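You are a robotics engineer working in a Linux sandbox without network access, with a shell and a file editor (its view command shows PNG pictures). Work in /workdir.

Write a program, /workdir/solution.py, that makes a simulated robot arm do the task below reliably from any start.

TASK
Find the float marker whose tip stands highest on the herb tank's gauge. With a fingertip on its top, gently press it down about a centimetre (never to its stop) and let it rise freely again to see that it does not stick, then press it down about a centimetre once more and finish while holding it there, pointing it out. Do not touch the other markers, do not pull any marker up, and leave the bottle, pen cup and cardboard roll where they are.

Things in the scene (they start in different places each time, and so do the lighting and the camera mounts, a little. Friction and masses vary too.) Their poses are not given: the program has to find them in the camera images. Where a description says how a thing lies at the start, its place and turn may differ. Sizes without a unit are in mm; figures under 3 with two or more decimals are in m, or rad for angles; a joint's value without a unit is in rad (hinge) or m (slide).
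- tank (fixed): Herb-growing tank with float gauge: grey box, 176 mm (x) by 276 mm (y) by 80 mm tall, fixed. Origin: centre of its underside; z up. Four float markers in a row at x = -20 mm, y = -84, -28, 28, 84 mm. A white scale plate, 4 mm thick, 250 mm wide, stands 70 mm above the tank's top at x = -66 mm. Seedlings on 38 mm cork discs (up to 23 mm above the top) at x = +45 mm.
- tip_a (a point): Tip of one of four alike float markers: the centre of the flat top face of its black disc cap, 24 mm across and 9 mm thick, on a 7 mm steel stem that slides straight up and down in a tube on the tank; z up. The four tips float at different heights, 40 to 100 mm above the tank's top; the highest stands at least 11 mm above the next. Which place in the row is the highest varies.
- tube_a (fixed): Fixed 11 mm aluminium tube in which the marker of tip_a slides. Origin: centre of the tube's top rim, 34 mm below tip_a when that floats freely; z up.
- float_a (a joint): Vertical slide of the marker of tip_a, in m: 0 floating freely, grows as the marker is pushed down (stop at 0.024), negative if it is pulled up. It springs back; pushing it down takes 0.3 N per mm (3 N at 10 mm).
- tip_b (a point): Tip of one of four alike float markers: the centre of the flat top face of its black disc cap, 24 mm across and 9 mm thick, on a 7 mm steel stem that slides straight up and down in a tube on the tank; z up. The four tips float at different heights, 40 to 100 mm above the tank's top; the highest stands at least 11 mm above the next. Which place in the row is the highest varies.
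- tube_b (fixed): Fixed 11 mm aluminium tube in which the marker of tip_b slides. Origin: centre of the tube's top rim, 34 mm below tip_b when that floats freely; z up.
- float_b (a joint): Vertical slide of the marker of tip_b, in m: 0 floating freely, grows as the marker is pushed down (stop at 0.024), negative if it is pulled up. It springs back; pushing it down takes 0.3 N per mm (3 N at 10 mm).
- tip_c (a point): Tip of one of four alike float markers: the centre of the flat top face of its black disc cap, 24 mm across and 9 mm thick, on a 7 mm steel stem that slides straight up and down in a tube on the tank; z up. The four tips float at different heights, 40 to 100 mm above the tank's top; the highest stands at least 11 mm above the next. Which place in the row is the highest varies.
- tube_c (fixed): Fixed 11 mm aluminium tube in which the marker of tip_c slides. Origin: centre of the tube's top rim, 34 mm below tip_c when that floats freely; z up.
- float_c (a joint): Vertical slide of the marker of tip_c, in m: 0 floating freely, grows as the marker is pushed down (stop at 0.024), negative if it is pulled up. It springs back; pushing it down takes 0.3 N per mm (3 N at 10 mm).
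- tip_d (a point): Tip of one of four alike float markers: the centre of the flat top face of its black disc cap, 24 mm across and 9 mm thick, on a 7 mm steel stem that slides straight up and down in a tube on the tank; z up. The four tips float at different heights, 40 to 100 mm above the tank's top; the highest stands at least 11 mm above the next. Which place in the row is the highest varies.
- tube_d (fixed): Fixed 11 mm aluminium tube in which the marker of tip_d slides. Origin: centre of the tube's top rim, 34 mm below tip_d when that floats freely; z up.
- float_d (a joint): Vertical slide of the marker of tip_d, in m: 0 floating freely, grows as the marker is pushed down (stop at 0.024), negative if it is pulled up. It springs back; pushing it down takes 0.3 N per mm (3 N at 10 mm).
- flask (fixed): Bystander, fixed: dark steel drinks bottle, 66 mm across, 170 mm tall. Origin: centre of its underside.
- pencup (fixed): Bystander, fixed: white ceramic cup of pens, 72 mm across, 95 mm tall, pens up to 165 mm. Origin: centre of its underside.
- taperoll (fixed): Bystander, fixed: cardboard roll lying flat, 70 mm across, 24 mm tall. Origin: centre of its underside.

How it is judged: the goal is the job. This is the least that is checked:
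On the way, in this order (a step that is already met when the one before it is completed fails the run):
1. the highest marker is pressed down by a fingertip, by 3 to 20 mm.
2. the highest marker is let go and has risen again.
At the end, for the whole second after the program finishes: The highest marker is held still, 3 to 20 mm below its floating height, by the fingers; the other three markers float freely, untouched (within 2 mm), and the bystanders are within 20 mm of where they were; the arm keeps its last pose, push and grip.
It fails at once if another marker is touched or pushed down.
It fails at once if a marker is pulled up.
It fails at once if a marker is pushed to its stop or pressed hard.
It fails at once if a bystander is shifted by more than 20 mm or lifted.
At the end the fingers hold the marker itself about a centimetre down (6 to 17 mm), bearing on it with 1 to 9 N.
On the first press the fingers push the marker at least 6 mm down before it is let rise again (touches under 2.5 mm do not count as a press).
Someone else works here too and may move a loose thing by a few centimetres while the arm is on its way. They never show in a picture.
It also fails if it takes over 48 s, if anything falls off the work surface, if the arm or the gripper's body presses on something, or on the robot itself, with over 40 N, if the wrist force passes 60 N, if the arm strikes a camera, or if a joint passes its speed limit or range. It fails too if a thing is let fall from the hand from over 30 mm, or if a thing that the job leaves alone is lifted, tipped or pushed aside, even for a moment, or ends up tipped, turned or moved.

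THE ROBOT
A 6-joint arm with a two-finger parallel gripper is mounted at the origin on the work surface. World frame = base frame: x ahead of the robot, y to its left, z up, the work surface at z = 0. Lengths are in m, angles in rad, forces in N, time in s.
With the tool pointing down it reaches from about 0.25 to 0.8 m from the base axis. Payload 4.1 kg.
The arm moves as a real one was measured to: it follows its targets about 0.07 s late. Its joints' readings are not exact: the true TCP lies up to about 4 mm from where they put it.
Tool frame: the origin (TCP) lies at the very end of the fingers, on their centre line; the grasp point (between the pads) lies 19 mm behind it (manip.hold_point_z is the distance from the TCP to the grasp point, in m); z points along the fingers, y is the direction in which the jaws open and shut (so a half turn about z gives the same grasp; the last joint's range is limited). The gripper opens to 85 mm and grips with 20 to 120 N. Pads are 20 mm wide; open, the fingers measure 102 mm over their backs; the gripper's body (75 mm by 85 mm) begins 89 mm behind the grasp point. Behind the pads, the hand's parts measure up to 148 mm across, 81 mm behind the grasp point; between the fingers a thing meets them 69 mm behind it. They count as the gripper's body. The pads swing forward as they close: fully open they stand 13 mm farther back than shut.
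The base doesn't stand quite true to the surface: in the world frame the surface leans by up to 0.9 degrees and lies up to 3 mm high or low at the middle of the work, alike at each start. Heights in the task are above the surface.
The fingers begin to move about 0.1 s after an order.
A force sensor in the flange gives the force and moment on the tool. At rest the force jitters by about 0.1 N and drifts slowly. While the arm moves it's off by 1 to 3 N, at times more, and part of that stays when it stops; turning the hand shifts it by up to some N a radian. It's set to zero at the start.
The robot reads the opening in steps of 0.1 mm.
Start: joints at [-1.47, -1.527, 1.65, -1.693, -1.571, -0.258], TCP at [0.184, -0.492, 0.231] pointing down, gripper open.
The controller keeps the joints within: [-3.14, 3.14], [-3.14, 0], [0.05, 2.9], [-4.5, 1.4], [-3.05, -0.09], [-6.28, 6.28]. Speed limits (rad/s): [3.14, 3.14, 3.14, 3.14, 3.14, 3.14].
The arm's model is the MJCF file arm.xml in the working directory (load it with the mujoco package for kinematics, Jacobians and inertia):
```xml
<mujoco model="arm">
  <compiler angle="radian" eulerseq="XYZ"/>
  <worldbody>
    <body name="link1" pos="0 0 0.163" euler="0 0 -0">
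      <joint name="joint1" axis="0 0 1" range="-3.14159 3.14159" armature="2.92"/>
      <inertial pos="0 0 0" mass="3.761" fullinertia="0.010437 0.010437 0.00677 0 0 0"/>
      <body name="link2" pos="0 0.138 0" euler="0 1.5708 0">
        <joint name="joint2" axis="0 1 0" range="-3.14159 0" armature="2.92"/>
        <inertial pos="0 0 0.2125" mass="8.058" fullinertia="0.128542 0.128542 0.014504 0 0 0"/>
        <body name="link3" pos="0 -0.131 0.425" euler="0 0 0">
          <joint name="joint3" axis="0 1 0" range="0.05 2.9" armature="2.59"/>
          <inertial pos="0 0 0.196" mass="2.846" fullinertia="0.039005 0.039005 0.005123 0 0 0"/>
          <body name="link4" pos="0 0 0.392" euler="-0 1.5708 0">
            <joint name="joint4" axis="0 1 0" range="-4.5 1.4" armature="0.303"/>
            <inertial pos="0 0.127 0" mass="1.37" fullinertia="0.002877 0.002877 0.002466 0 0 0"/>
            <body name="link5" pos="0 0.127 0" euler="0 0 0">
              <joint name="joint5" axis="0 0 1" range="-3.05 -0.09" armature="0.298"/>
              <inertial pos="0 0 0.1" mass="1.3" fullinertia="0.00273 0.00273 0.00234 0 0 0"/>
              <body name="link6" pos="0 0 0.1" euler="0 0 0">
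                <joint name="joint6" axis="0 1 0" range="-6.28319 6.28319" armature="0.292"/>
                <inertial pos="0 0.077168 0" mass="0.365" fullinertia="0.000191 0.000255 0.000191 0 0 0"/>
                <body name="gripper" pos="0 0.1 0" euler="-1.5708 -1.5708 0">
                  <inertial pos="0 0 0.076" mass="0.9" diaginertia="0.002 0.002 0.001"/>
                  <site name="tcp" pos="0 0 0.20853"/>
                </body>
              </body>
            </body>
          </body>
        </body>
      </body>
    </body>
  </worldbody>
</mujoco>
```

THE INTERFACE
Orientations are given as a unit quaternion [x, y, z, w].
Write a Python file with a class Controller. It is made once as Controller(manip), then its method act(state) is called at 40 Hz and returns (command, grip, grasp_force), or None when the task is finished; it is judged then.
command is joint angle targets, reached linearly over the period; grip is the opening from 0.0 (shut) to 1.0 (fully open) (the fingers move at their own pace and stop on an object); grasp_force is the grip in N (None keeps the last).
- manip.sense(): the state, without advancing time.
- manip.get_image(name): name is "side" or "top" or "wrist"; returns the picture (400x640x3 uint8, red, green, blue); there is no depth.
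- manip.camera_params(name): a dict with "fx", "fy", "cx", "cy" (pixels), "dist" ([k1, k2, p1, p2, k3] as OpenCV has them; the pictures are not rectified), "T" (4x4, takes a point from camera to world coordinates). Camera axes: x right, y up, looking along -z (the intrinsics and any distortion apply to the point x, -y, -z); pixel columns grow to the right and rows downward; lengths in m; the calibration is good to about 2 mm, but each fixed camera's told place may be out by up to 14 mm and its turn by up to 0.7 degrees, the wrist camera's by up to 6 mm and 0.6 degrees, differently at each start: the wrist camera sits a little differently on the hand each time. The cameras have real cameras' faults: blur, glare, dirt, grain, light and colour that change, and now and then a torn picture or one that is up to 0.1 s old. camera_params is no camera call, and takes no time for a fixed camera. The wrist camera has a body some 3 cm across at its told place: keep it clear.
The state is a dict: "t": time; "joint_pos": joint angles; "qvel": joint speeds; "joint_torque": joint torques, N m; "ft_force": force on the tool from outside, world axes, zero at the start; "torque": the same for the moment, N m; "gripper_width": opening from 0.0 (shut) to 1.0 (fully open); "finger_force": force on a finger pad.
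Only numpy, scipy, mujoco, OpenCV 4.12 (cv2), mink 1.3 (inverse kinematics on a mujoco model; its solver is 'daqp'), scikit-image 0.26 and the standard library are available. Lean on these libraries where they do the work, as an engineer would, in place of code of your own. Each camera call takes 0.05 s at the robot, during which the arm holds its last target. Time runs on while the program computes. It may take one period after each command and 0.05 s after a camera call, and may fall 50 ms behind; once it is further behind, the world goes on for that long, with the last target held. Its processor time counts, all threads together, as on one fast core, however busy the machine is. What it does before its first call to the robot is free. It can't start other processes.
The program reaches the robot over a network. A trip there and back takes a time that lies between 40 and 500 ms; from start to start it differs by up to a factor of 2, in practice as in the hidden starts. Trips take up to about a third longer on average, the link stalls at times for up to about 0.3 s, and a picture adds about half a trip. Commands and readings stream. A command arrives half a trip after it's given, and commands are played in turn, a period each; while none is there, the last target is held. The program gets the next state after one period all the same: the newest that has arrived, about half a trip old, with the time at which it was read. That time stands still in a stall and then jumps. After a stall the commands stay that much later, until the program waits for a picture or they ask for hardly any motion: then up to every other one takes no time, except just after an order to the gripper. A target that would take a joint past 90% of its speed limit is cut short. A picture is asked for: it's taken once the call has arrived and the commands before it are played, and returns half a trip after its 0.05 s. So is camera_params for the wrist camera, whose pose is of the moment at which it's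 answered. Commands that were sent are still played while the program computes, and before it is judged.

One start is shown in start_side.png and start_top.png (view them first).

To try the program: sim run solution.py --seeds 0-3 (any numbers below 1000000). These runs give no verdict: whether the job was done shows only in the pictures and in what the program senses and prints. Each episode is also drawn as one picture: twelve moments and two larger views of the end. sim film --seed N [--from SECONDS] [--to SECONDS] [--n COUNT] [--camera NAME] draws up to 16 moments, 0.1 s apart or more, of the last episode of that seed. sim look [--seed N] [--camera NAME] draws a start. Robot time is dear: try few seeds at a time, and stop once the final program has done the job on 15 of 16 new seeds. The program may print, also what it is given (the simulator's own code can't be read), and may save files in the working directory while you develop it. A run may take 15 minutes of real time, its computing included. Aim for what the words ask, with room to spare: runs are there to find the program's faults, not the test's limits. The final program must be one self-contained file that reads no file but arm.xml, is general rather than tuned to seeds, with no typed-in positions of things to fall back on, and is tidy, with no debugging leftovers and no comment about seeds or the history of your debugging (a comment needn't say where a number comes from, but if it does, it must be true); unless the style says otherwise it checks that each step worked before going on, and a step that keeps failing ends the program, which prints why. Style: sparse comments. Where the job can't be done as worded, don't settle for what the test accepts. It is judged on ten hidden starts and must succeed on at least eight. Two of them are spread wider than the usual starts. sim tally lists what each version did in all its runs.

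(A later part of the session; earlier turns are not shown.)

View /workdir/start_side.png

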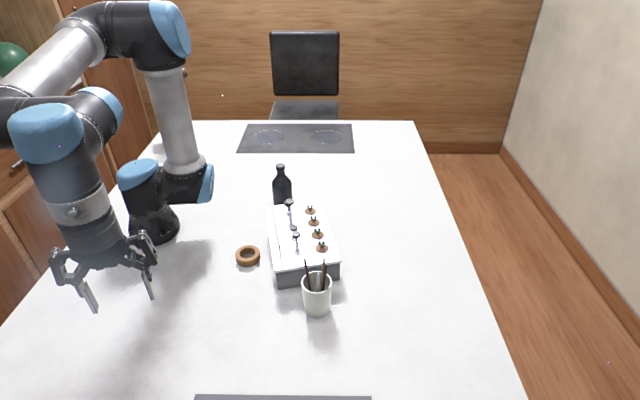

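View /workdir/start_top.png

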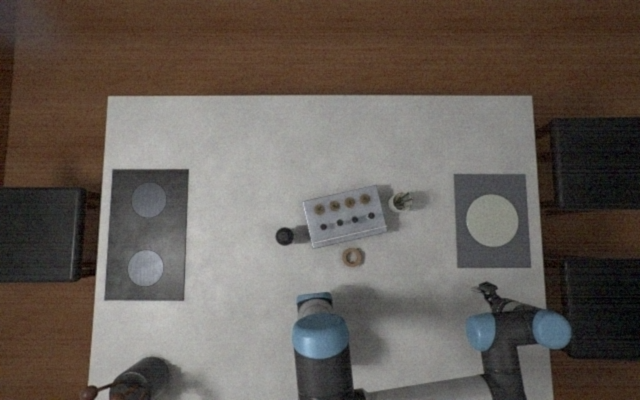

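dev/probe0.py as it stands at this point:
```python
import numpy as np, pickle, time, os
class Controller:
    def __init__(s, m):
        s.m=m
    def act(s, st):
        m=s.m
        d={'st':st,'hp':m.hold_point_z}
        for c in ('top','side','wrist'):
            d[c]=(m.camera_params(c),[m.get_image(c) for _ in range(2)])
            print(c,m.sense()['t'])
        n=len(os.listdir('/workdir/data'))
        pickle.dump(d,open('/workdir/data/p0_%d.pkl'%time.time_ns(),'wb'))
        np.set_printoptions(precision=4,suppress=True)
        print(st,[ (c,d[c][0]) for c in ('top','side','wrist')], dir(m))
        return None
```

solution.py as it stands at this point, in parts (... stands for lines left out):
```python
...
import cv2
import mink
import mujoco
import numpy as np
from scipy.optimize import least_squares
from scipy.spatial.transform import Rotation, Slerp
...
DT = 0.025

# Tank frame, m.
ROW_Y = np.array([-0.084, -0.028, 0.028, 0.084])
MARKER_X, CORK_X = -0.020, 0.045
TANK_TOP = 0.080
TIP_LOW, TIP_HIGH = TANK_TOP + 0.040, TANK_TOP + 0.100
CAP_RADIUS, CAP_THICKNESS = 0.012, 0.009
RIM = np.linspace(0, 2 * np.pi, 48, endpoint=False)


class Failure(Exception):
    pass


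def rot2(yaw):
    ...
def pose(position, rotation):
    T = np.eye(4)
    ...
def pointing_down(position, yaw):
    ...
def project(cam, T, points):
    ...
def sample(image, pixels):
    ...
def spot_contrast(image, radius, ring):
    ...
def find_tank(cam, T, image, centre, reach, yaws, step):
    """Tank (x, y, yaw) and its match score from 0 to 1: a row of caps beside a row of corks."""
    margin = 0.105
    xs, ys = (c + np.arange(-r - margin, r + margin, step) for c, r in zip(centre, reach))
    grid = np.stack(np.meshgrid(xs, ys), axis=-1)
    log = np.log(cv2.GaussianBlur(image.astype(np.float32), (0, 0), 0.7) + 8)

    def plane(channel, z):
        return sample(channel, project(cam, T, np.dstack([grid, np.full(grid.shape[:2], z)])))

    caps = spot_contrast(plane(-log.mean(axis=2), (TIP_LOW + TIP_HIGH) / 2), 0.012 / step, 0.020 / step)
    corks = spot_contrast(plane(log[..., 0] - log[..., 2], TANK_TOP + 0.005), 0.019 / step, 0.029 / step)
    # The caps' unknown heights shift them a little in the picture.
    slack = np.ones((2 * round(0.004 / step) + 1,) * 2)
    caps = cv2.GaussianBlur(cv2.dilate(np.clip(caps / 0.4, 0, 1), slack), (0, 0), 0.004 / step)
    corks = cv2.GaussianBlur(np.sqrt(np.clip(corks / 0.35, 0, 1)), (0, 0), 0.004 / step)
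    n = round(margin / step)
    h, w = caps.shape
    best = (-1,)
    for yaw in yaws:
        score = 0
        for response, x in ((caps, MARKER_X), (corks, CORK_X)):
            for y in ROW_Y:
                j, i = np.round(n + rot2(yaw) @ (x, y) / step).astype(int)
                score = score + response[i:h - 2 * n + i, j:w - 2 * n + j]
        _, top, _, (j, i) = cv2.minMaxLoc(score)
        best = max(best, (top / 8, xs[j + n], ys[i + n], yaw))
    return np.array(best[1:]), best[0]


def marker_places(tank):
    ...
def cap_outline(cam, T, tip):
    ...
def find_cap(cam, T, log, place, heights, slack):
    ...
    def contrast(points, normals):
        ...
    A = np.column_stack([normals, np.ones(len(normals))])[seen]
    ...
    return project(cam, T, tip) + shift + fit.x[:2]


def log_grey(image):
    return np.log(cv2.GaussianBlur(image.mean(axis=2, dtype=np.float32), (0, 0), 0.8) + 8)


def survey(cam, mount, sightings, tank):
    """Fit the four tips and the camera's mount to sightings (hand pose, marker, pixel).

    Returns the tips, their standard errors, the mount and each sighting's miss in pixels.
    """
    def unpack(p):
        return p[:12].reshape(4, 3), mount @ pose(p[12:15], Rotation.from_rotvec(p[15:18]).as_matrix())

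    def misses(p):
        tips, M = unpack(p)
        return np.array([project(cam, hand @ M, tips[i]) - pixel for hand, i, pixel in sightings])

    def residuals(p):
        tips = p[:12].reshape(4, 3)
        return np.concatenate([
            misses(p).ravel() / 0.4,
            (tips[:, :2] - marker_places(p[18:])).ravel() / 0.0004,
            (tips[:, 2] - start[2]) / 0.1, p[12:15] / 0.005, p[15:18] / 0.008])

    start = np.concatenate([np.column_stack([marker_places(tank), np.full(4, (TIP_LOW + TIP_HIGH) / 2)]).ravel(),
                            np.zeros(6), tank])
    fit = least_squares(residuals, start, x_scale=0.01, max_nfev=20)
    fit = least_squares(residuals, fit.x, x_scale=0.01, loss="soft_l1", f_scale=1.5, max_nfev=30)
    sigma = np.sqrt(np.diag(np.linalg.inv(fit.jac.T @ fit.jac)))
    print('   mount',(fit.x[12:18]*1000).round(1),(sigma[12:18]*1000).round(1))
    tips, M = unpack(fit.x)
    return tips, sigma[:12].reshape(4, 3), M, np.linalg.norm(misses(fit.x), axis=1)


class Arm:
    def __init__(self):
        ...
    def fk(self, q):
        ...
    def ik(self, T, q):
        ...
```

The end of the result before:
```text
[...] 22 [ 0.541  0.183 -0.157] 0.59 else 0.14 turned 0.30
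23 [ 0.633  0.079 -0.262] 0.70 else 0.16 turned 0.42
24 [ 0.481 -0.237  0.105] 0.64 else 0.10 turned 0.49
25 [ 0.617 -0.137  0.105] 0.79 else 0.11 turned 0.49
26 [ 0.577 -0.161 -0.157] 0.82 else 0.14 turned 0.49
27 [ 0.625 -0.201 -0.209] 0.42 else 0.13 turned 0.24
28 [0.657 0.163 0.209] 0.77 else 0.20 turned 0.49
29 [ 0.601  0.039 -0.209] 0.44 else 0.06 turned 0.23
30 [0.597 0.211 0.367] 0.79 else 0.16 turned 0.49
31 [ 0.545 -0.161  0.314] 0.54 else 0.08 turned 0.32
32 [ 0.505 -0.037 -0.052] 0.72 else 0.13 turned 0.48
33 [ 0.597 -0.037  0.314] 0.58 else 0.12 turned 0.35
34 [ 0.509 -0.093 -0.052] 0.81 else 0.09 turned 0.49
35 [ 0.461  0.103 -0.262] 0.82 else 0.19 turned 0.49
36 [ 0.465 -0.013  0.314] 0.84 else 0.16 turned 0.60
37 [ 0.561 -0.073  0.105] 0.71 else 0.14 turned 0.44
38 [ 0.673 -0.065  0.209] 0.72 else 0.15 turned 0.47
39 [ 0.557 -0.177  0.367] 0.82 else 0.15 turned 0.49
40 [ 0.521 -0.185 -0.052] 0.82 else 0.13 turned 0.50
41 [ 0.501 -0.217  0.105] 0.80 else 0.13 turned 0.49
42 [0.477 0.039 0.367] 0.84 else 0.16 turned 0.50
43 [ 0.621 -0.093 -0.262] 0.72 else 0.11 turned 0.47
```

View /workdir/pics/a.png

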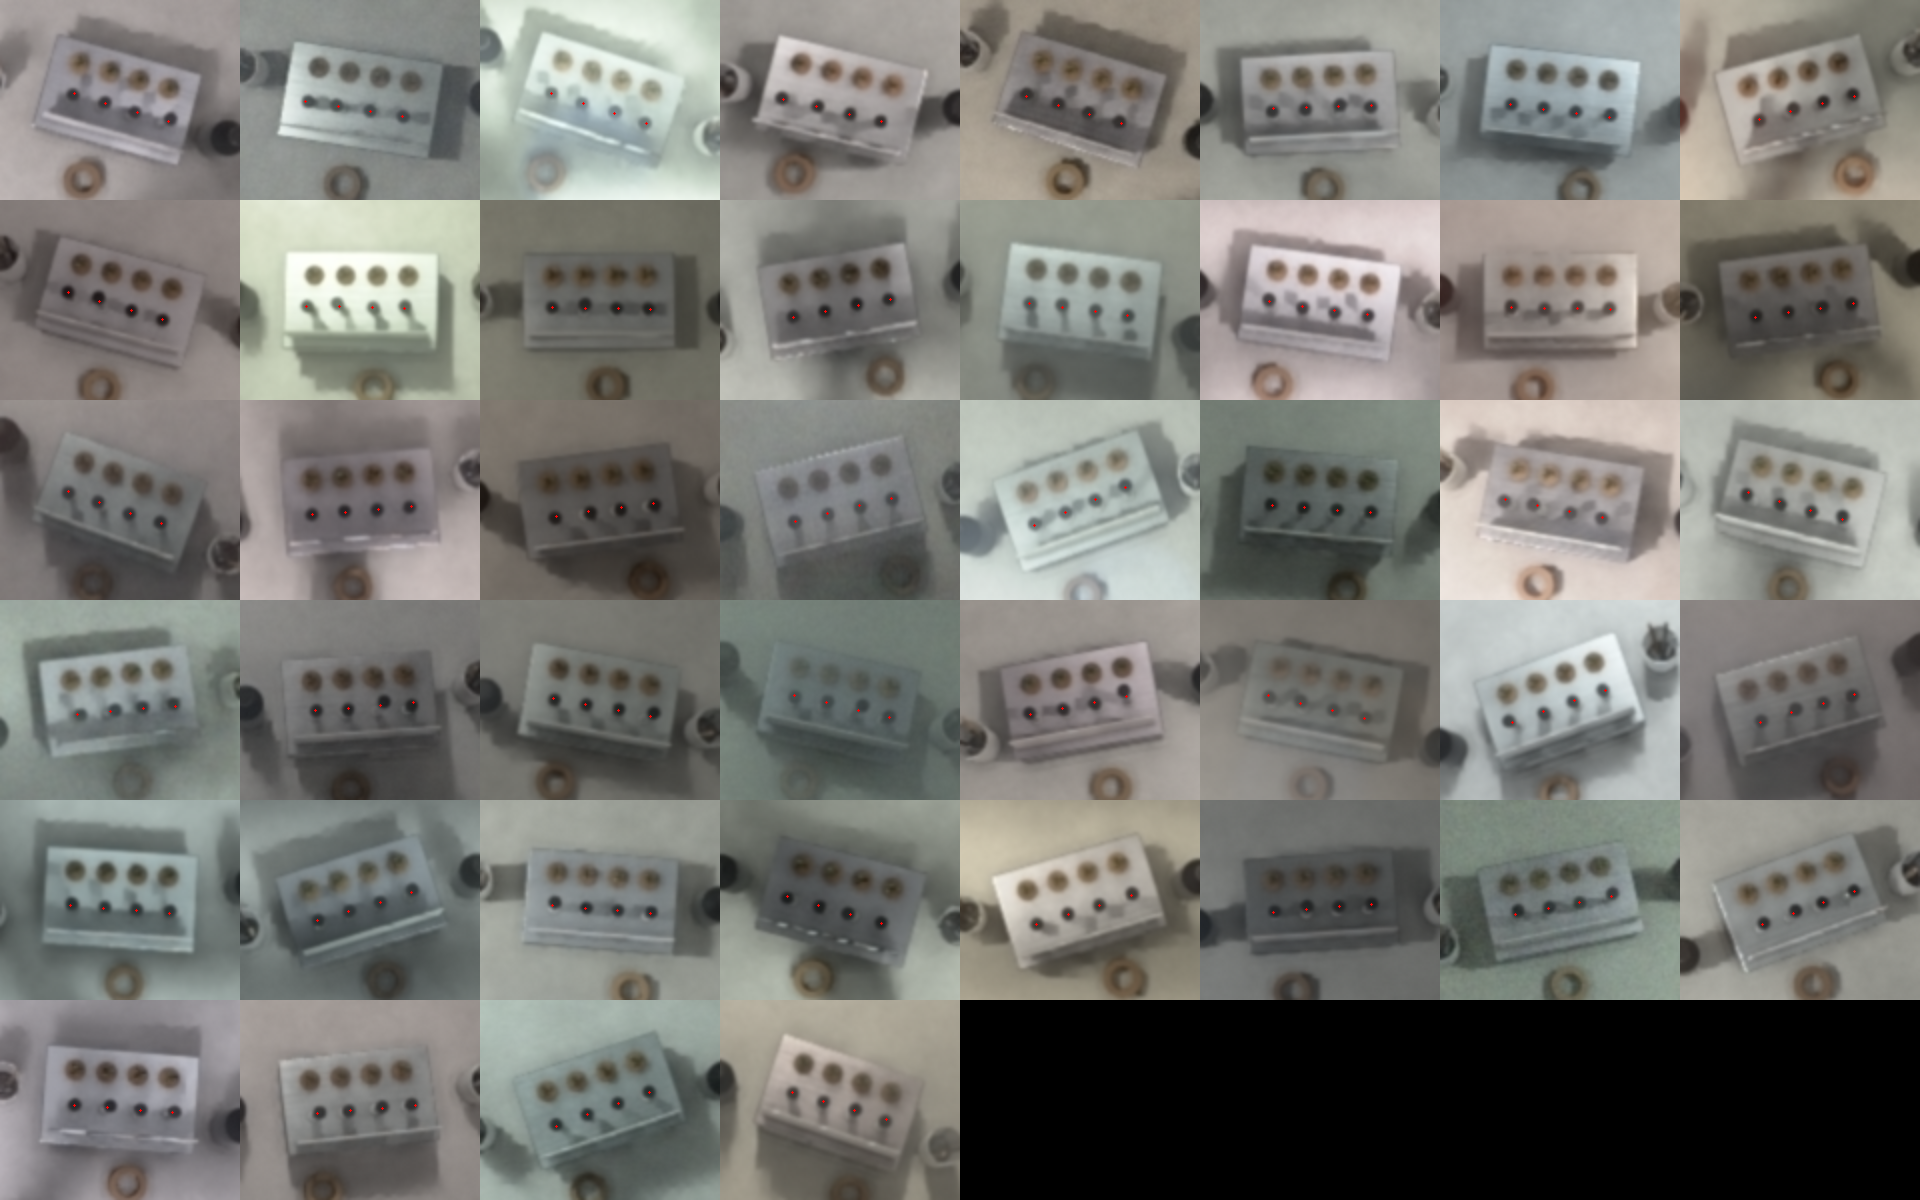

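```bash
cd /workdir; python - <<'E'
s=open('solution.py').read()
s=s.replace("""    print('   mount',(fit.x[12:18]*1000).round(1),(sigma[12:18]*1000).round(1))\n""","")
a=s.index('def survey'); b=s.index('class Arm')
s=s[:a]+'''def triangulate(cam, mount, sightings, tank):
    """Fit the four tips and the camera's mount to sightings (hand pose, marker, pixel).

    Returns (tips, mount), or None if the sightings do not yet fix every tip.
    """
    def unpack(p):
        return p[:12].reshape(4, 3), mount @ pose(p[12:15], Rotation.from_rotvec(p[15:18]).as_matrix())

    def misses(p):
        tips, fitted = unpack(p)
        return np.array([project(cam, hand @ fitted, tips[i]) - pixel for hand, i, pixel in sightings])

    def residuals(p):
        tips = p[:12].reshape(4, 3)
        return np.concatenate([
            misses(p).ravel() / 0.4,
            (tips[:, :2] - marker_places(p[18:])).ravel() / 0.0004,
            (tips[:, 2] - TIP_MID) / 0.1, p[12:15] / 0.005, p[15:18] / 0.008])

    sightings = list(sightings)
    p = np.concatenate([np.column_stack([marker_places(tank), np.full(4, TIP_MID)]).ravel(), np.zeros(6), tank])
    while len(sightings) >= 10 and np.bincount([i for _, i, _ in sightings], minlength=4).min() >= 2:
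        p = least_squares(residuals, p, x_scale=0.01, max_nfev=10).x
        fit = least_squares(residuals, p, x_scale=0.01, loss="soft_l1", f_scale=1.5, max_nfev=20)
        miss = np.linalg.norm(misses(fit.x), axis=1)
        if miss.max() < 1.5:
            sigma = np.sqrt(np.diag(np.linalg.inv(fit.jac.T @ fit.jac)))[:12].reshape(4, 3)
            return unpack(fit.x) if sigma[:, :2].max() < 0.0015 else None
        del sightings[miss.argmax()]
    return None


'''+s[b:]
s=s.replace("(TIP_LOW + TIP_HIGH) / 2","TIP_MID")
s=s.replace("CAP_RADIUS, CAP_THICKNESS = 0.012, 0.009\nRIM = np.linspace(0, 2 * np.pi, 48, endpoint=False)\n",
'''TIP_MID = (TIP_LOW + TIP_HIGH) / 2
CAP_RADIUS, CAP_THICKNESS = 0.012, 0.009
RIM = np.linspace(0, 2 * np.pi, 48, endpoint=False)

STIFFNESS = 300.0     # N/m
DEPTH = 0.0105
HEIGHT_DOUBT = 0.008  # how far the tip's height by sight may be out
HOVER = 0.015
FORCE_LIMIT = 6.5
SURVEY_HEIGHT = 0.245

# Hand turn (degrees) and shift along the row; the later ones are spares.
SURVEY_VIEWS = [(0, 0.0), (-45, -0.05), (45, 0.05), (20, -0.04), (-20, 0.04)]
# Hand offsets from the chosen tip, in tank axes, from which its whole cap shows.
CHECK_VIEWS = [(-0.02, 0.0, 0.06), (-0.02, 0.035, 0.06), (-0.02, -0.035, 0.06)]
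''')
s+='''

class Controller:
    def __init__(self, manip):
        self.manip = manip
        self.arm = Arm()
        self.steps = self.run()

    def act(self, state):
        self.state = state
        q = next(self.steps, None)
        return None if q is None else (q, 0.0, 20.0)

    def run(self):
        self.q = np.array(self.state["joint_pos"])
        try:
            yield from self.job()
        except Failure as why:
            print("Stopped:", why)
            T = self.arm.fk(self.q)
            if T[2, 3] < SURVEY_HEIGHT - 0.02:
                T[2, 3] += 0.04
                yield from self.move(T)

    def job(self):
        tank = self.locate_tank()
        self.cam = self.manip.camera_params("wrist")
        self.mount = np.linalg.inv(self.arm.fk(self.q)) @ self.cam["T"]
        yield from self.choose_marker(tank)
        if self.state["gripper_width"] > 0.05:
            raise Failure("the fingers did not shut")

        view, floating = yield from self.sight_tip(CHECK_VIEWS)
        if abs(floating - self.tip[2]) > 0.005:
            raise Failure("the marker is not where the survey put it")

        top = yield from self.press(self.tip[2], self.tip[2] + HEIGHT_DOUBT - DEPTH)
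        yield from self.move(self.above_tip(top + HOVER), speed=0.03)
        for _ in range(3):
            _, risen = yield from self.sight_tip([view] + [v for v in CHECK_VIEWS if v != view])
            if abs(risen - floating) < 0.0025:
                break
        else:
            raise Failure("the marker sticks %.1f mm down" % (1000 * (floating - risen)))
        print("Let go: the marker is back within %.1f mm." % (1000 * abs(risen - floating)))

        yield from self.press(top, top - DEPTH)
        print("Holding the highest marker.")

    def locate_tank(self):
        cam = self.manip.camera_params("top")
        for _ in range(4):
            tank, score = find_tank(cam, cam["T"], self.manip.get_image("top"), (0.55, 0), (0.3, 0.5),
                                    np.radians(np.arange(-90, 91, 3)), 0.004)
            if score > 0.22:
                return tank
        raise Failure("the top camera does not show the tank")

    def choose_marker(self, tank):
        """Survey the row from several sides; turning the hand reveals the camera mount's error."""
        sightings = []
        for turn, shift in SURVEY_VIEWS:
            turn = np.radians(turn)
            xy = tank[:2] + rot2(tank[2]) @ ((MARKER_X, shift) + rot2(turn) @ (-0.035, 0))
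            hand, image = yield from self.look(pointing_down((*xy, SURVEY_HEIGHT), tank[2] + turn))
            T = hand @ self.mount
            seen, score = find_tank(self.cam, T, image, tank[:2], (0.08, 0.08),
                                    tank[2] + np.radians(np.arange(-10, 11)), 0.002)
            if score > 0.25:
                tank = seen
            log = log_grey(image)
            for i, place in enumerate(marker_places(tank)):
                pixel = find_cap(self.cam, T, log, place, np.linspace(TIP_LOW - 0.01, TIP_HIGH + 0.01, 11), 10)
                if pixel is not None:
                    sightings.append((hand, i, pixel))
            result = triangulate(self.cam, self.mount, sightings, tank)
            if result is None:
                continue
            tips, mount = result
            second, first = np.sort(tips[:, 2])[-2:]
            if first - second > 0.005 and TIP_LOW < first < TIP_HIGH + 0.015:
                self.tip, self.mount, self.yaw = tips[tips[:, 2].argmax()], mount, tank[2]
                print("Tip heights (mm):", (1000 * tips[:, 2]).round(1), "highest at", self.tip.round(3))
                return
        raise Failure("could not tell which marker is highest")

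    def sight_tip(self, views):
        """The first of the views that shows the chosen cap, and the tip's height as seen from it."""
        for view in views:
            offset = np.append(rot2(self.yaw) @ view[:2], view[2])
            hand, image = yield from self.look(pointing_down(self.tip + offset, self.yaw))
            T = hand @ self.mount
            heights = self.tip[2] + np.arange(-0.026, 0.010, 0.0001)
            pixel = find_cap(self.cam, T, log_grey(image), self.tip[:2], heights[::20], 2)
            if pixel is not None:
                line = np.column_stack([np.tile(self.tip[:2], (len(heights), 1)), heights])
                miss = np.linalg.norm(project(self.cam, T, line) - pixel, axis=1)
                if miss.min() < 3:
                    return view, heights[miss.argmin()]
        raise Failure("lost sight of the marker")

    def press(self, top, z):
        """Go down to z, then on until the spring's force shows DEPTH. Returns the tip's free height."""
        yield from self.move(self.above_tip(top + 2 * HOVER))
        yield from self.move(self.above_tip(top + HOVER), speed=0.02)
        _, zero = yield from self.feel()
        for _ in range(5):
            if z < self.tip[2] - HEIGHT_DOUBT - DEPTH - 0.002:
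                raise Failure("no marker felt under the fingertip")
            for q in self.move(self.above_tip(z), speed=0.008):
                if self.state["ft_force"][2] - zero > FORCE_LIMIT:
                    raise Failure("the marker resists too much")
                yield q
            height, force = yield from self.feel()
            depth = (force - zero) / STIFFNESS
            if abs(depth - DEPTH) < 0.0015:
                print("Pressed %.1f mm with %.1f N." % (1000 * depth, force - zero))
                return height + depth
            z -= np.clip(DEPTH - depth, -0.004, 0.007)
        raise Failure("the pressing force does not settle")

    def above_tip(self, z):
        return pointing_down((*self.tip[:2], z), self.yaw)

    def move(self, goal, speed=0.12):
        start = self.arm.fk(self.q)
        turn = Rotation.from_matrix([start[:3, :3], goal[:3, :3]])
        line = goal[:3, 3] - start[:3, 3]
        duration = max(np.linalg.norm(line) / speed, (turn[0].inv() * turn[1]).magnitude() / 0.8, 0.5)
        u = np.linspace(0, 1, int(duration / DT) + 1)[1:]
        u = u ** 3 * (10 - 15 * u + 6 * u ** 2)
        for share, rotation in zip(u, Slerp([0, 1], turn)(u).as_matrix()):
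            self.q = self.arm.ik(pose(start[:3, 3] + share * line, rotation), self.q)
            yield self.q

    def rest(self, duration):
        """Wait until the readings show the arm at its target; return `duration` s more of them."""
        states = {}
        for _ in range(int(3 / DT)):
            yield self.q
            state = self.state
            if states or (np.abs(state["joint_pos"] - self.q).max() < 0.0015
                          and np.abs(state["qvel"]).max() < 0.01):
                states[state["t"]] = state
                if len(states) * DT >= duration:
                    return list(states.values())
        raise Failure("the arm does not reach its target")

    def feel(self):
        """The fingertip's height and the upward force on it, at rest."""
        states = yield from self.rest(0.4)
        return self.arm.fk(states[-1]["joint_pos"])[2, 3], np.median([s["ft_force"][2] for s in states])

    def look(self, goal):
        yield from self.move(goal, speed=0.27 if goal[2, 3] >= SURVEY_HEIGHT else 0.1)
        states = yield from self.rest(0.15)
        return self.arm.fk(states[-1]["joint_pos"]), self.manip.get_image("wrist")
'''
s=s.replace('''    def look(self, goal):
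        yield from self.move(goal, speed=0.27 if goal[2, 3] >= SURVEY_HEIGHT else 0.1)''','''    def look(self, goal, speed):
        yield from self.move(goal, speed)''').replace("tank[2] + turn))\n","tank[2] + turn), 0.27)\n").replace("self.look(pointing_down(self.tip + offset, self.yaw))","self.look(pointing_down(self.tip + offset, self.yaw), 0.08)").replace("speed=0.12","speed=0.06")
open('solution.py','w').write(s)
E
cat > dev/mk.sh <<'X'
cp solution.py dev/logged.py
cat >> dev/logged.py <<'E'

import pickle,time
_C=Controller
class Controller(_C):
    def __init__(s,m):
        super().__init__(m); s.L=[]; s.P=[]; s.F=[]
    def look(s,g,v):
        r=yield from super().look(g,v); s.P.append(r); return r
    def feel(s):
        r=yield from super().feel(); s.F.append((s.state['t'],*r)); return r
    def act(s,st):
        s.L.append(st); r=super().act(st)
        if r is None:
            end=s.manip.get_image('wrist')
            print(len(s.P),'looks',[(round(1000*(z-s.tip[2]),1).item(),round(f,2).item()) for t,z,f in s.F])
            pickle.dump(dict(L=s.L,P=s.P,F=s.F,end=end,q=s.q,cam=s.cam,mount=s.mount,tip=getattr(s,'tip',None)),open('/workdir/data/r_%d.pkl'%time.time_ns(),'wb'))
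        return r
E
X
sh dev/mk.sh; sim run dev/logged.py --seeds 20-23
```

```text
seed 20: ran (26.25 s)
  peaks (forces smoothed over 0.04 s; joint_speed as a share of its limit): {'wrist_N': 3.41, 'joint_speed': 0.48}
  printed:
    Tip heights (mm): [134.7 148.9 169.4 127.6] highest at [0.558 0.063 0.169]
    Pressed 10.6 mm with 3.2 N.
    Let go: the marker is back within 0.1 mm.
    Pressed 10.4 mm with 3.1 N.
    Holding the highest marker.
    5 looks [(15.0, 0.12), (-2.5, 0.17), (-9.4, 1.95), (-13.7, 3.3), (11.9, 0.38), (-13.3, 2.97), (-15.1, 3.51)]
seed 21: ran (25.28 s)
  peaks (forces smoothed over 0.04 s; joint_speed as a share of its limit): {'wrist_N': 3.42, 'joint_speed': 0.45}
  printed:
    Tip heights (mm): [131.7 182.6 132.3 148.6] highest at [ 0.586 -0.013  0.183]
    Pressed 11.2 mm with 3.4 N.
    Let go: the marker is back within 0.2 mm.
    Pressed 10.0 mm with 3.0 N.
    Holding the highest marker.
    5 looks [(15.0, 0.55), (-2.5, 0.35), (-9.3, 2.47), (-13.2, 3.91), (13.0, 0.32), (-12.2, 3.33)]
seed 22: ran (23.52 s)
  peaks (forces smoothed over 0.04 s; joint_speed as a share of its limit): {'wrist_N': 3.15, 'joint_speed': 0.48}
  printed:
    Tip heights (mm): [145.3 136.9 169.3 129.3] highest at [ 0.606 -0.023  0.169]
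    Pressed 9.7 mm with 2.9 N.
    Let go: the marker is back within 0.0 mm.
    Pressed 11.0 mm with 3.3 N.
    Holding the highest marker.
    5 looks [(15.0, 0.32), (-2.4, 1.36), (-9.2, 3.23), (15.5, 0.36), (-9.7, 3.65)]
seed 23: ran (26.0 s)
  peaks (forces smoothed over 0.04 s; joint_speed as a share of its limit): {'wrist_N': 3.26, 'joint_speed': 0.45}
  printed:
    Tip heights (mm): [166.9 131.5 131.3 149.9] highest at [ 0.547 -0.092  0.167]
    Pressed 9.6 mm with 2.9 N.
    Let go: the marker is back within 0.0 mm.
    Pressed 10.3 mm with 3.1 N.
    Holding the highest marker.
    5 looks [(15.0, 0.13), (-2.5, -0.05), (-9.4, 1.08), (-16.2, 3.02), (8.4, 0.32), (-16.8, 3.4)]
seed 20 drawn, picture: /workdir/pics/film_18_20.png
seed 21 drawn, picture: /workdir/pics/film_18_21.png
seed 22 drawn, picture: /workdir/pics/film_18_22.png
seed 23 drawn, picture: /workdir/pics/film_18_23.png
4 run
```

View /workdir/pics/film_18_23.png

View /workdir/pics/film_18_20.png

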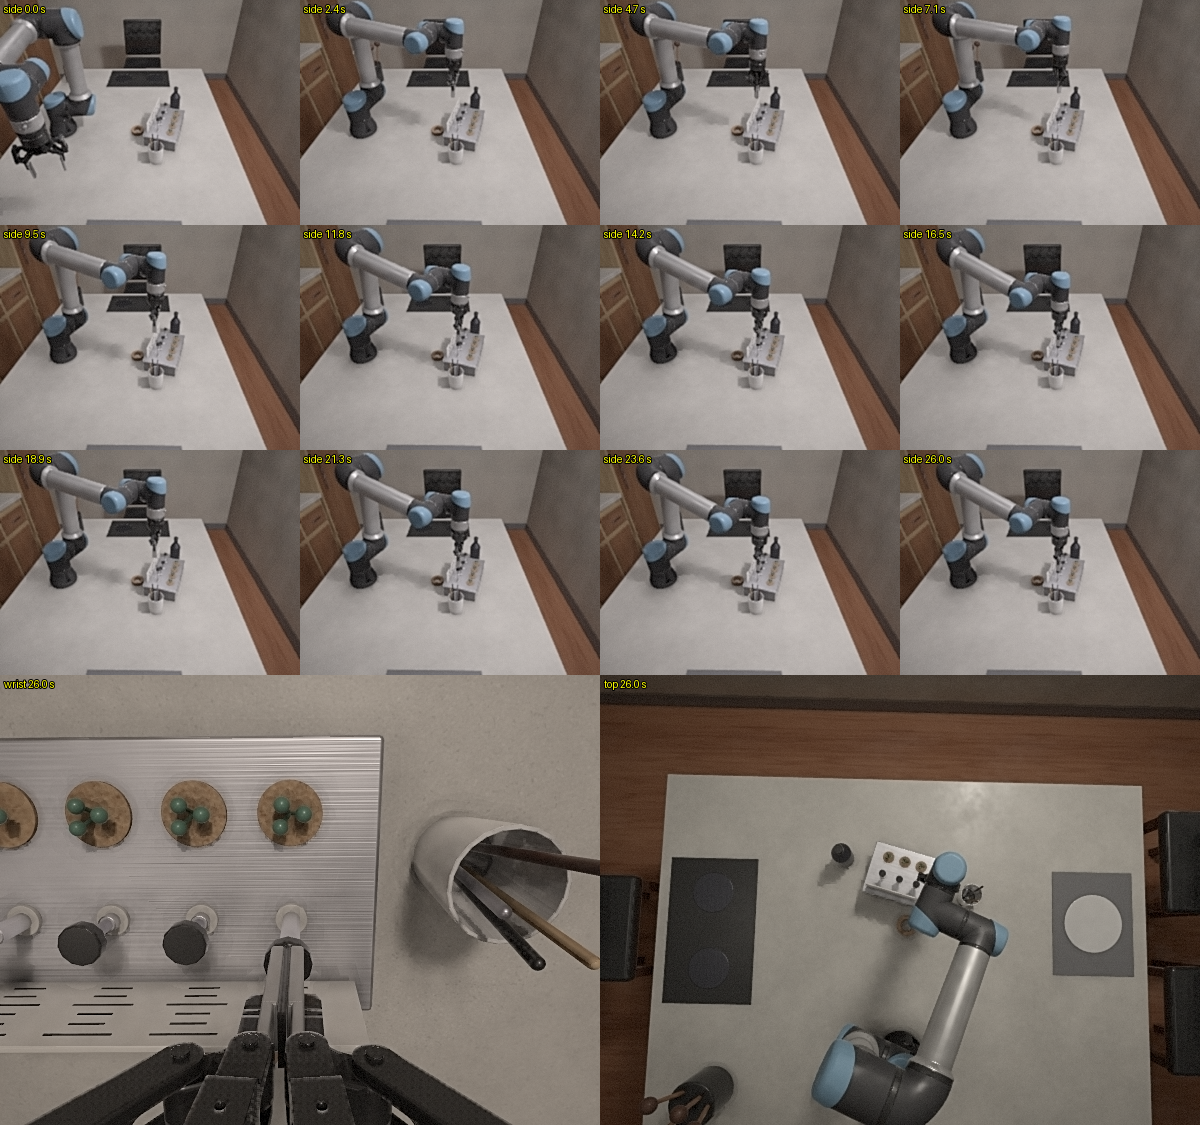

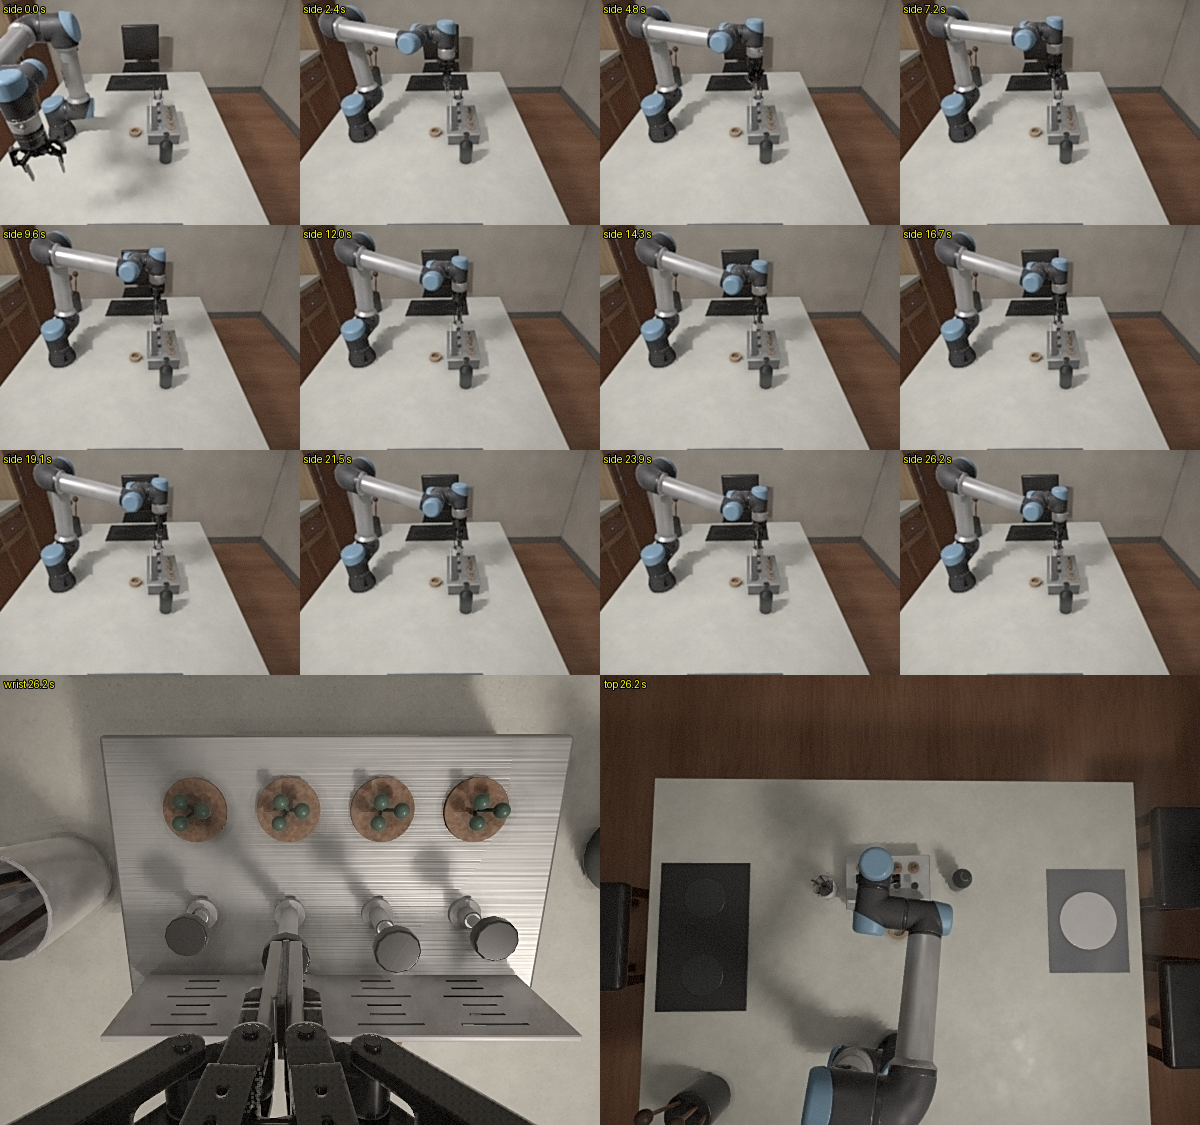

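```bash
cd /workdir; cat > dev/chk.py <<'E'
import sys;sys.path.insert(0,'.')
from solution import *
import pickle,glob
arm=Arm();out=[]
for f in sorted(glob.glob('data/r_*')):
    d=pickle.load(open(f,'rb'));cam=d['cam'];tip=d['tip'];T=arm.fk(d['L'][-1]['joint_pos'])@d['mount'];log=log_grey(d['end'])
    ds=np.arange(0,.024,.0002);sc=[]
    for dz in ds:
        p,n=cap_outline(cam,T,tip-[0,0,dz]);k=n[:,1]<-.3
        sc.append(np.tanh((sample(log,(p+n)[None])-sample(log,(p-n)[None]))[0,k]/.6).mean())
    dz=ds[np.argmax(sc)]
    F=d['F'];z=[x[1] for x in F];i=[k for k in range(1,len(z)) if z[k]-z[k-1]>.012][0]
    tt=np.array([s['t'] for s in d['L']]);Z=np.array([arm.fk(s['joint_pos'])[2,3] for s in d['L']])
    tail=np.array([s['ft_force'] for s in d['L'][-12:]])
    print('%.3f %.3f by sight: held %.1f mm, first %.1f, deepest %.1f | by force %.1f'%(*tip[:2],dz*1e3,(dz+z[-1]-z[i-1])*1e3,(dz+z[-1]-Z.min())*1e3,(F[-1][2]-F[i][2])/.3))
    im=d['end'].copy();c=project(cam,T,tip-[0,0,dz]);cr=cv2.resize(cv2.getRectSubPix(im,(300,100),tuple(c-[0,15])),None,fx=1.5,fy=1.5)
    cr=(255*(cr/cr.max())**.7).astype(np.uint8)
    for p in cap_outline(cam,T,tip-[0,0,dz])[0][::2]: cv2.circle(cr,tuple(((p-c+[0,15])*1.5+[224.5,74.5]).round().astype(int)),0,(255,0,0),-1)
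    out.append(cr)
out+=[out[0]*0]*(-len(out)%4)
cv2.imwrite('pics/a.png',np.vstack([np.hstack(out[i:i+4]) for i in range(0,len(out),4)])[...,::-1])
E
python dev/chk.py
```

View /workdir/pics/a.png

```text
0.606 -0.023 by sight: held 7.2 mm, first 6.7, deepest 7.2 | by force 11.0
0.586 -0.013 by sight: held 6.6 mm, first 7.6, deepest 7.6 | by force 10.0
0.547 -0.092 by sight: held 8.2 mm, first 7.6, deepest 8.2 | by force 10.3
0.558 0.063 by sight: held 9.0 mm, first 7.6, deepest 9.0 | by force 10.4
```

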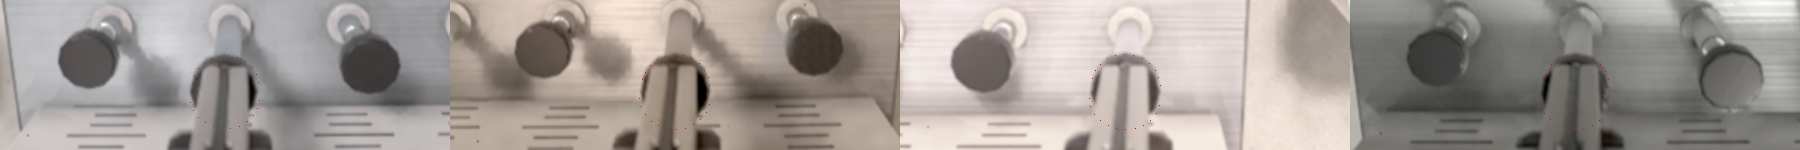

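```bash
cd /workdir; cat > dev/chk2.py <<'E'
import sys;sys.path.insert(0,'.')
from solution import *
import pickle,glob
arm=Arm();out=[]
for f in sorted(glob.glob('data/p2_*')):
    d=pickle.load(open(f,'rb'));cam=d['cam'];tip=d['tips'][d['tips'][:,2].argmax()];r=[]
    for im,q in d['pics']:
        T=arm.fk(q)@d['M'];log=log_grey(im)
        ds=np.arange(-.008,.024,.0002);sc=[]
        for dz in ds:
            p,n=cap_outline(cam,T,tip-[0,0,dz]);k=n[:,1]<-.3
            sc.append(np.tanh((sample(log,(p+n)[None])-sample(log,(p-n)[None]))[0,k]/.6).mean())
        dz=ds[np.argmax(sc)];r.append(dz*1e3)
        c=project(cam,T,tip-[0,0,dz]);cr=cv2.resize(cv2.getRectSubPix(im,(61,51),tuple(c-[0,15])),None,fx=7,fy=7,interpolation=cv2.INTER_CUBIC)
        cr=(255*(cr/cr.max())**.7).astype(np.uint8)
        for p in cap_outline(cam,T,tip-[0,0,dz])[0]: cv2.circle(cr,tuple(((p-c+[0,15])*7+[213,178]).round().astype(int)),1,(255,0,0),-1)
        out.append(cr)
    L=d['log'];F=np.array([s['ft_force'][2] for s in L]);t=np.array([s['t'] for s in L])
    print(np.round(r,1),'force depth',(F[-30:].mean()-F[(t<=d['t0'])][-20:].mean())/.3)
cv2.imwrite('pics/a.png',np.vstack([np.hstack(out[i:i+4]) for i in range(0,len(out),4)])[...,::-1])
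E
python dev/chk2.py
```

View /workdir/pics/a.png

```text
[-8.   6.4 -8.   6.4] force depth 11.558207947746604
[-4.8  1.2 -5.   1.4] force depth 5.629245051691917
[-8.   7.2 -8.   3.2] force depth 10.593921483024321
[-8.   1.2 -8.   1.4] force depth 3.8470012963008124
```

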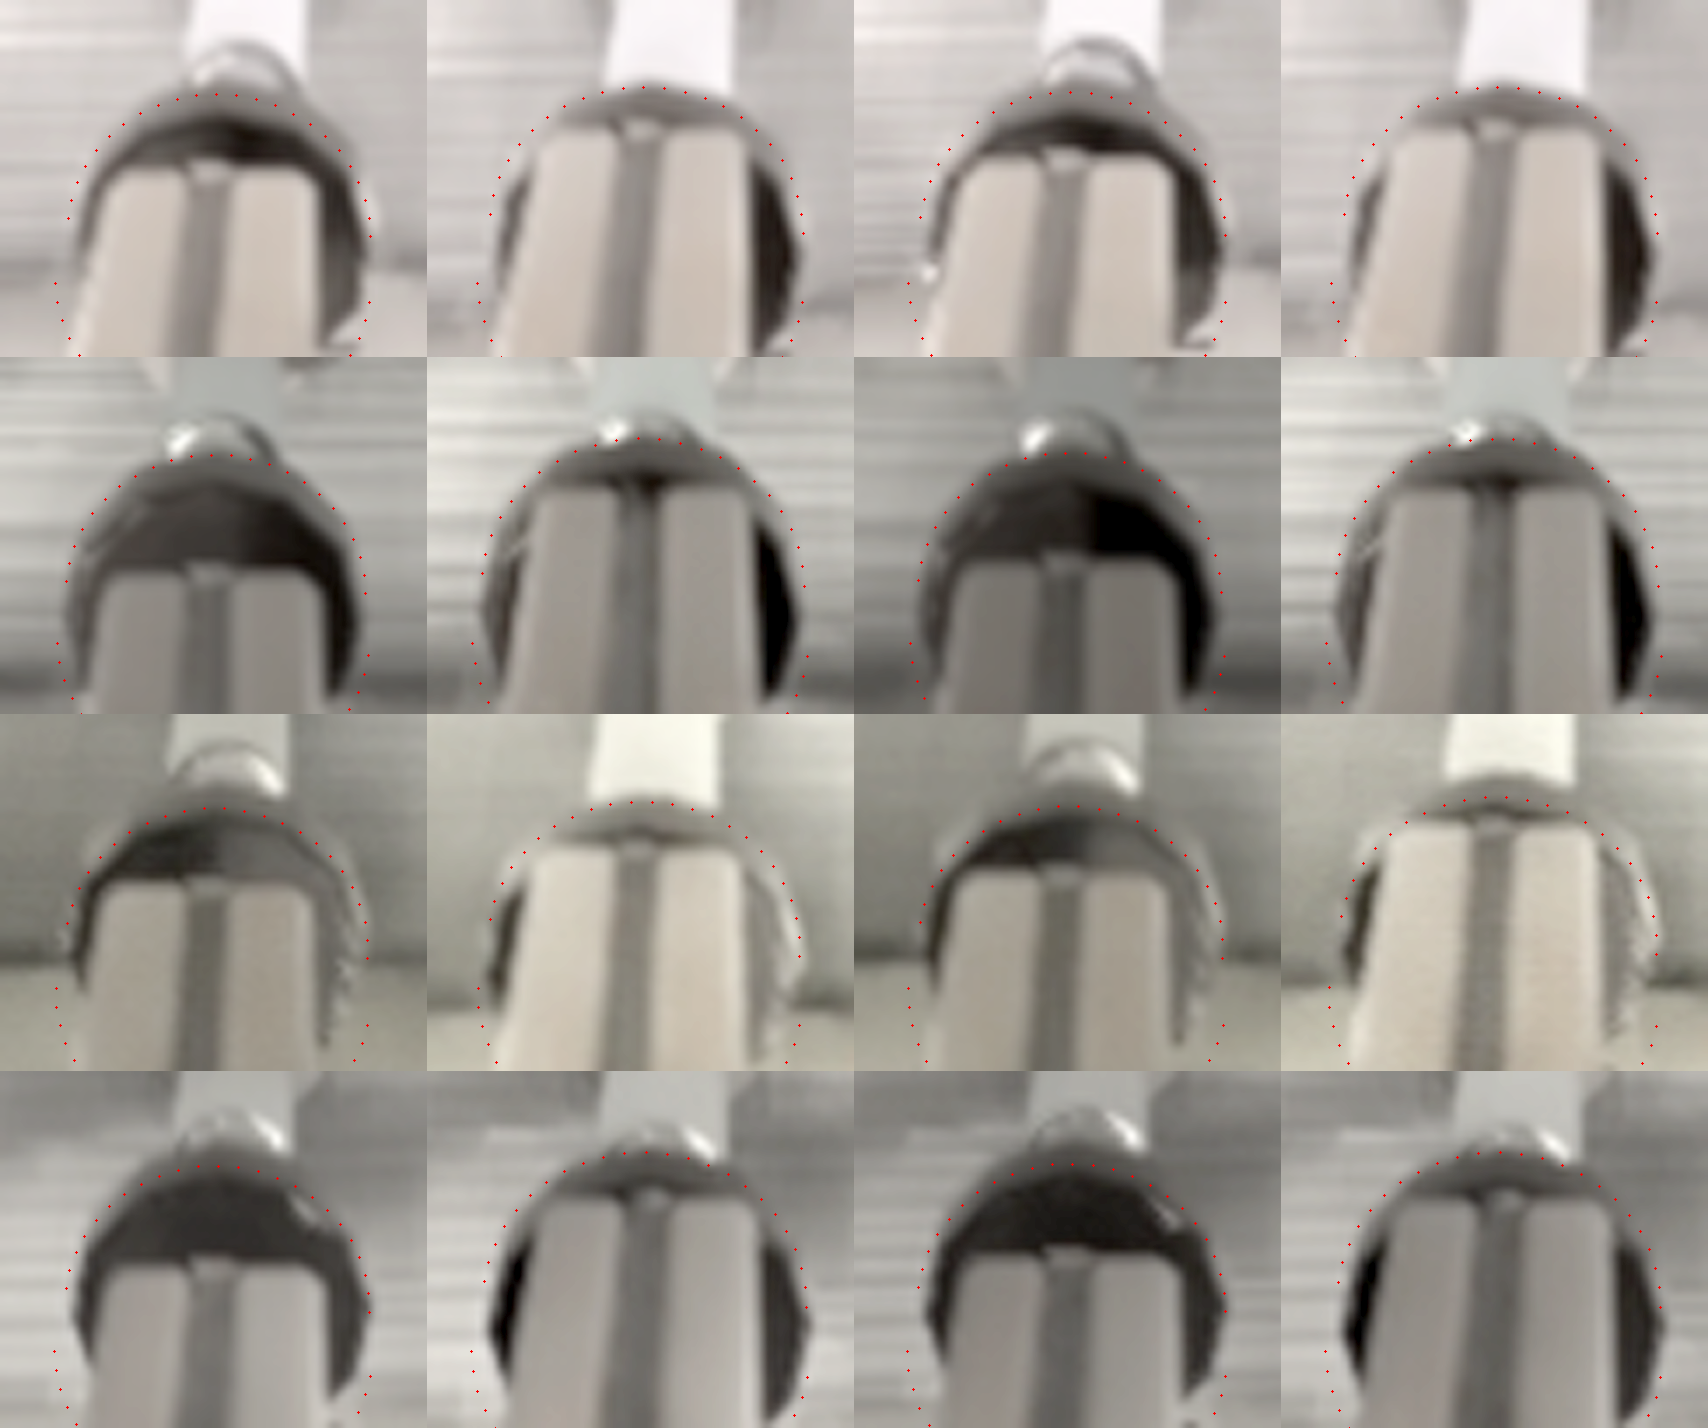

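```bash
cd /workdir; python - <<'E'
s=open('solution.py').read()
a=s.index('        view, floating = yield'); b=s.index('    def locate_tank')
s=s[:a]+'''        view, floating = yield from self.confirm_tip(CHECK_VIEWS, self.tip[2], 0.004, "before pressing")
        top = yield from self.press()
        yield from self.move(self.above_tip(top + HOVER), speed=0.03)
        _, risen = yield from self.confirm_tip([view] + CHECK_VIEWS, floating, 0.0025, "after letting go")
        print("Let go: the marker is back within %.1f mm." % (1000 * abs(risen - floating)))
        yield from self.press(top)
        print("Holding the highest marker.")

'''+s[b:]
a=s.index('    def sight_tip'); b=s.index('    def above_tip')
s=s[:a]+'''    def confirm_tip(self, views, expected, tolerance, when):
        """The first view that shows the tip at the expected height, and the height seen."""
        finding = "cannot be seen"
        heights = self.tip[2] + np.arange(-0.026, 0.010, 0.0001)
        line = np.column_stack([np.tile(self.tip[:2], (len(heights), 1)), heights])
        for view in views:
            offset = np.append(rot2(self.yaw) @ view[:2], view[2])
            hand, image = yield from self.look(pointing_down(self.tip + offset, self.yaw), 0.08)
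            T = hand @ self.mount
            pixel = find_cap(self.cam, T, log_grey(image), self.tip[:2], heights[::20], 2)
            if pixel is None:
                continue
            miss = np.linalg.norm(project(self.cam, T, line) - pixel, axis=1)
            height = heights[miss.argmin()]
            if miss.min() < 3:
                if abs(height - expected) < tolerance:
                    return view, height
                finding = "stands %+.1f mm from its floating height" % (1000 * (height - expected))
        raise Failure("the marker %s %s" % (finding, when))

    def press(self, felt_top=None):
        """Step down until the spring's force shows DEPTH. Returns the tip's floating height as felt."""
        top = self.tip[2] if felt_top is None else felt_top
        z = top - DEPTH + (HEIGHT_DOUBT if felt_top is None else 0)
        yield from self.move(self.above_tip(top + 2 * HOVER))
        yield from self.move(self.above_tip(top + HOVER), speed=0.02)
        _, zero = yield from self.feel()
        for _ in range(5):
            if z < self.tip[2] - 1.5 * HEIGHT_DOUBT - DEPTH:
                raise Failure("no marker felt under the fingertip")
            for q in self.move(self.above_tip(z), speed=0.008):
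                if self.state["ft_force"][2] - zero > FORCE_LIMIT:
                    raise Failure("the marker resists too much")
                yield q
            height, force = yield from self.feel()
            force -= zero
            depth = force / STIFFNESS
            if felt_top is not None:
                depth = (depth + felt_top - height) / 2  # two estimates temper the sensor's offsets
            if abs(depth - DEPTH) < 0.0012 and force > 1.5:
                print("Pressed %.1f mm with %.1f N." % (1000 * depth, force))
                return height + depth
            z -= np.clip(DEPTH - depth, -0.004, 0.007)
        raise Failure("the pressing force does not settle")

'''+s[b:]
s=s.replace("(-0.02, 0.035, 0.06), (-0.02, -0.035, 0.06)]","(-0.02, 0.05, 0.07), (-0.02, -0.05, 0.07), (0.01, 0.0, 0.13)]")
s=s.replace("DEPTH = 0.0105","DEPTH = 0.011").replace("TIP_LOW < first < TIP_HIGH + 0.015","TIP_LOW < first < TIP_HIGH + 0.02")
open('solution.py','w').write(s)
E
mkdir -p data/old; mv data/r_* data/old; sh dev/mk.sh; sim run dev/logged.py --seeds 127-130 | grep -v drawn
```

```text
seed 127: ran (23.43 s)
  peaks (forces smoothed over 0.04 s; joint_speed as a share of its limit): {'wrist_N': 3.39, 'joint_speed': 0.46}
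  printed:
    Tip heights (mm): [124.3 140.4 178.6 135.9] highest at [ 0.55  -0.145  0.179]
    Pressed 10.0 mm with 3.0 N.
    Let go: the marker is back within 0.1 mm.
    Pressed 11.0 mm with 3.4 N.
    Holding the highest marker.
    5 looks [(15.0, 0.02), (-2.9, 1.27), (-9.5, 3.03), (15.5, -0.03), (-10.1, 3.38)]
seed 128: ran (25.6 s)
  peaks (forces smoothed over 0.04 s; joint_speed as a share of its limit): {'wrist_N': 5.15, 'joint_speed': 0.56}
  printed:
    Tip heights (mm): [145.5 126.7 138.6 176.9] highest at [0.495 0.048 0.177]
    Pressed 9.9 mm with 3.0 N.
    Let go: the marker is back within 0.1 mm.
    Pressed 11.0 mm with 3.4 N.
    Holding the highest marker.
    5 looks [(15.0, 0.25), (-3.0, 0.7), (-9.8, 2.48), (-13.3, 4.02), (-11.8, 3.21), (13.1, 0.07), (-12.7, 3.45)]
seed 129: ran (24.0 s)
  peaks (forces smoothed over 0.04 s; joint_speed as a share of its limit): {'wrist_N': 3.21, 'joint_speed': 0.46}
  printed:
    Tip heights (mm): [160.7 130.6 137.1 141.9] highest at [ 0.637 -0.1    0.161]
    Pressed 10.7 mm with 3.2 N.
    Let go: the marker is back within 0.0 mm.
    Pressed 10.0 mm with 2.8 N.
    Holding the highest marker.
    5 looks [(15.0, 0.36), (-2.9, 1.32), (-9.7, 3.59), (16.1, 0.43), (-9.6, 3.25)]
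seed 130: ran (25.2 s)
  peaks (forces smoothed over 0.04 s; joint_speed as a share of its limit): {'wrist_N': 3.45, 'joint_speed': 0.54}
  printed:
    Tip heights (mm): [140.  122.6 125.9 174.2] highest at [ 0.531 -0.016  0.174]
    Pressed 10.3 mm with 3.1 N.
    Let go: the marker is back within 0.1 mm.
    Pressed 11.4 mm with 3.6 N.
    Holding the highest marker.
    5 looks [(15.0, 0.62), (-2.9, 1.43), (-9.8, 3.4), (-11.5, 3.7), (13.8, 0.12), (-11.9, 3.73)]
4 run
```

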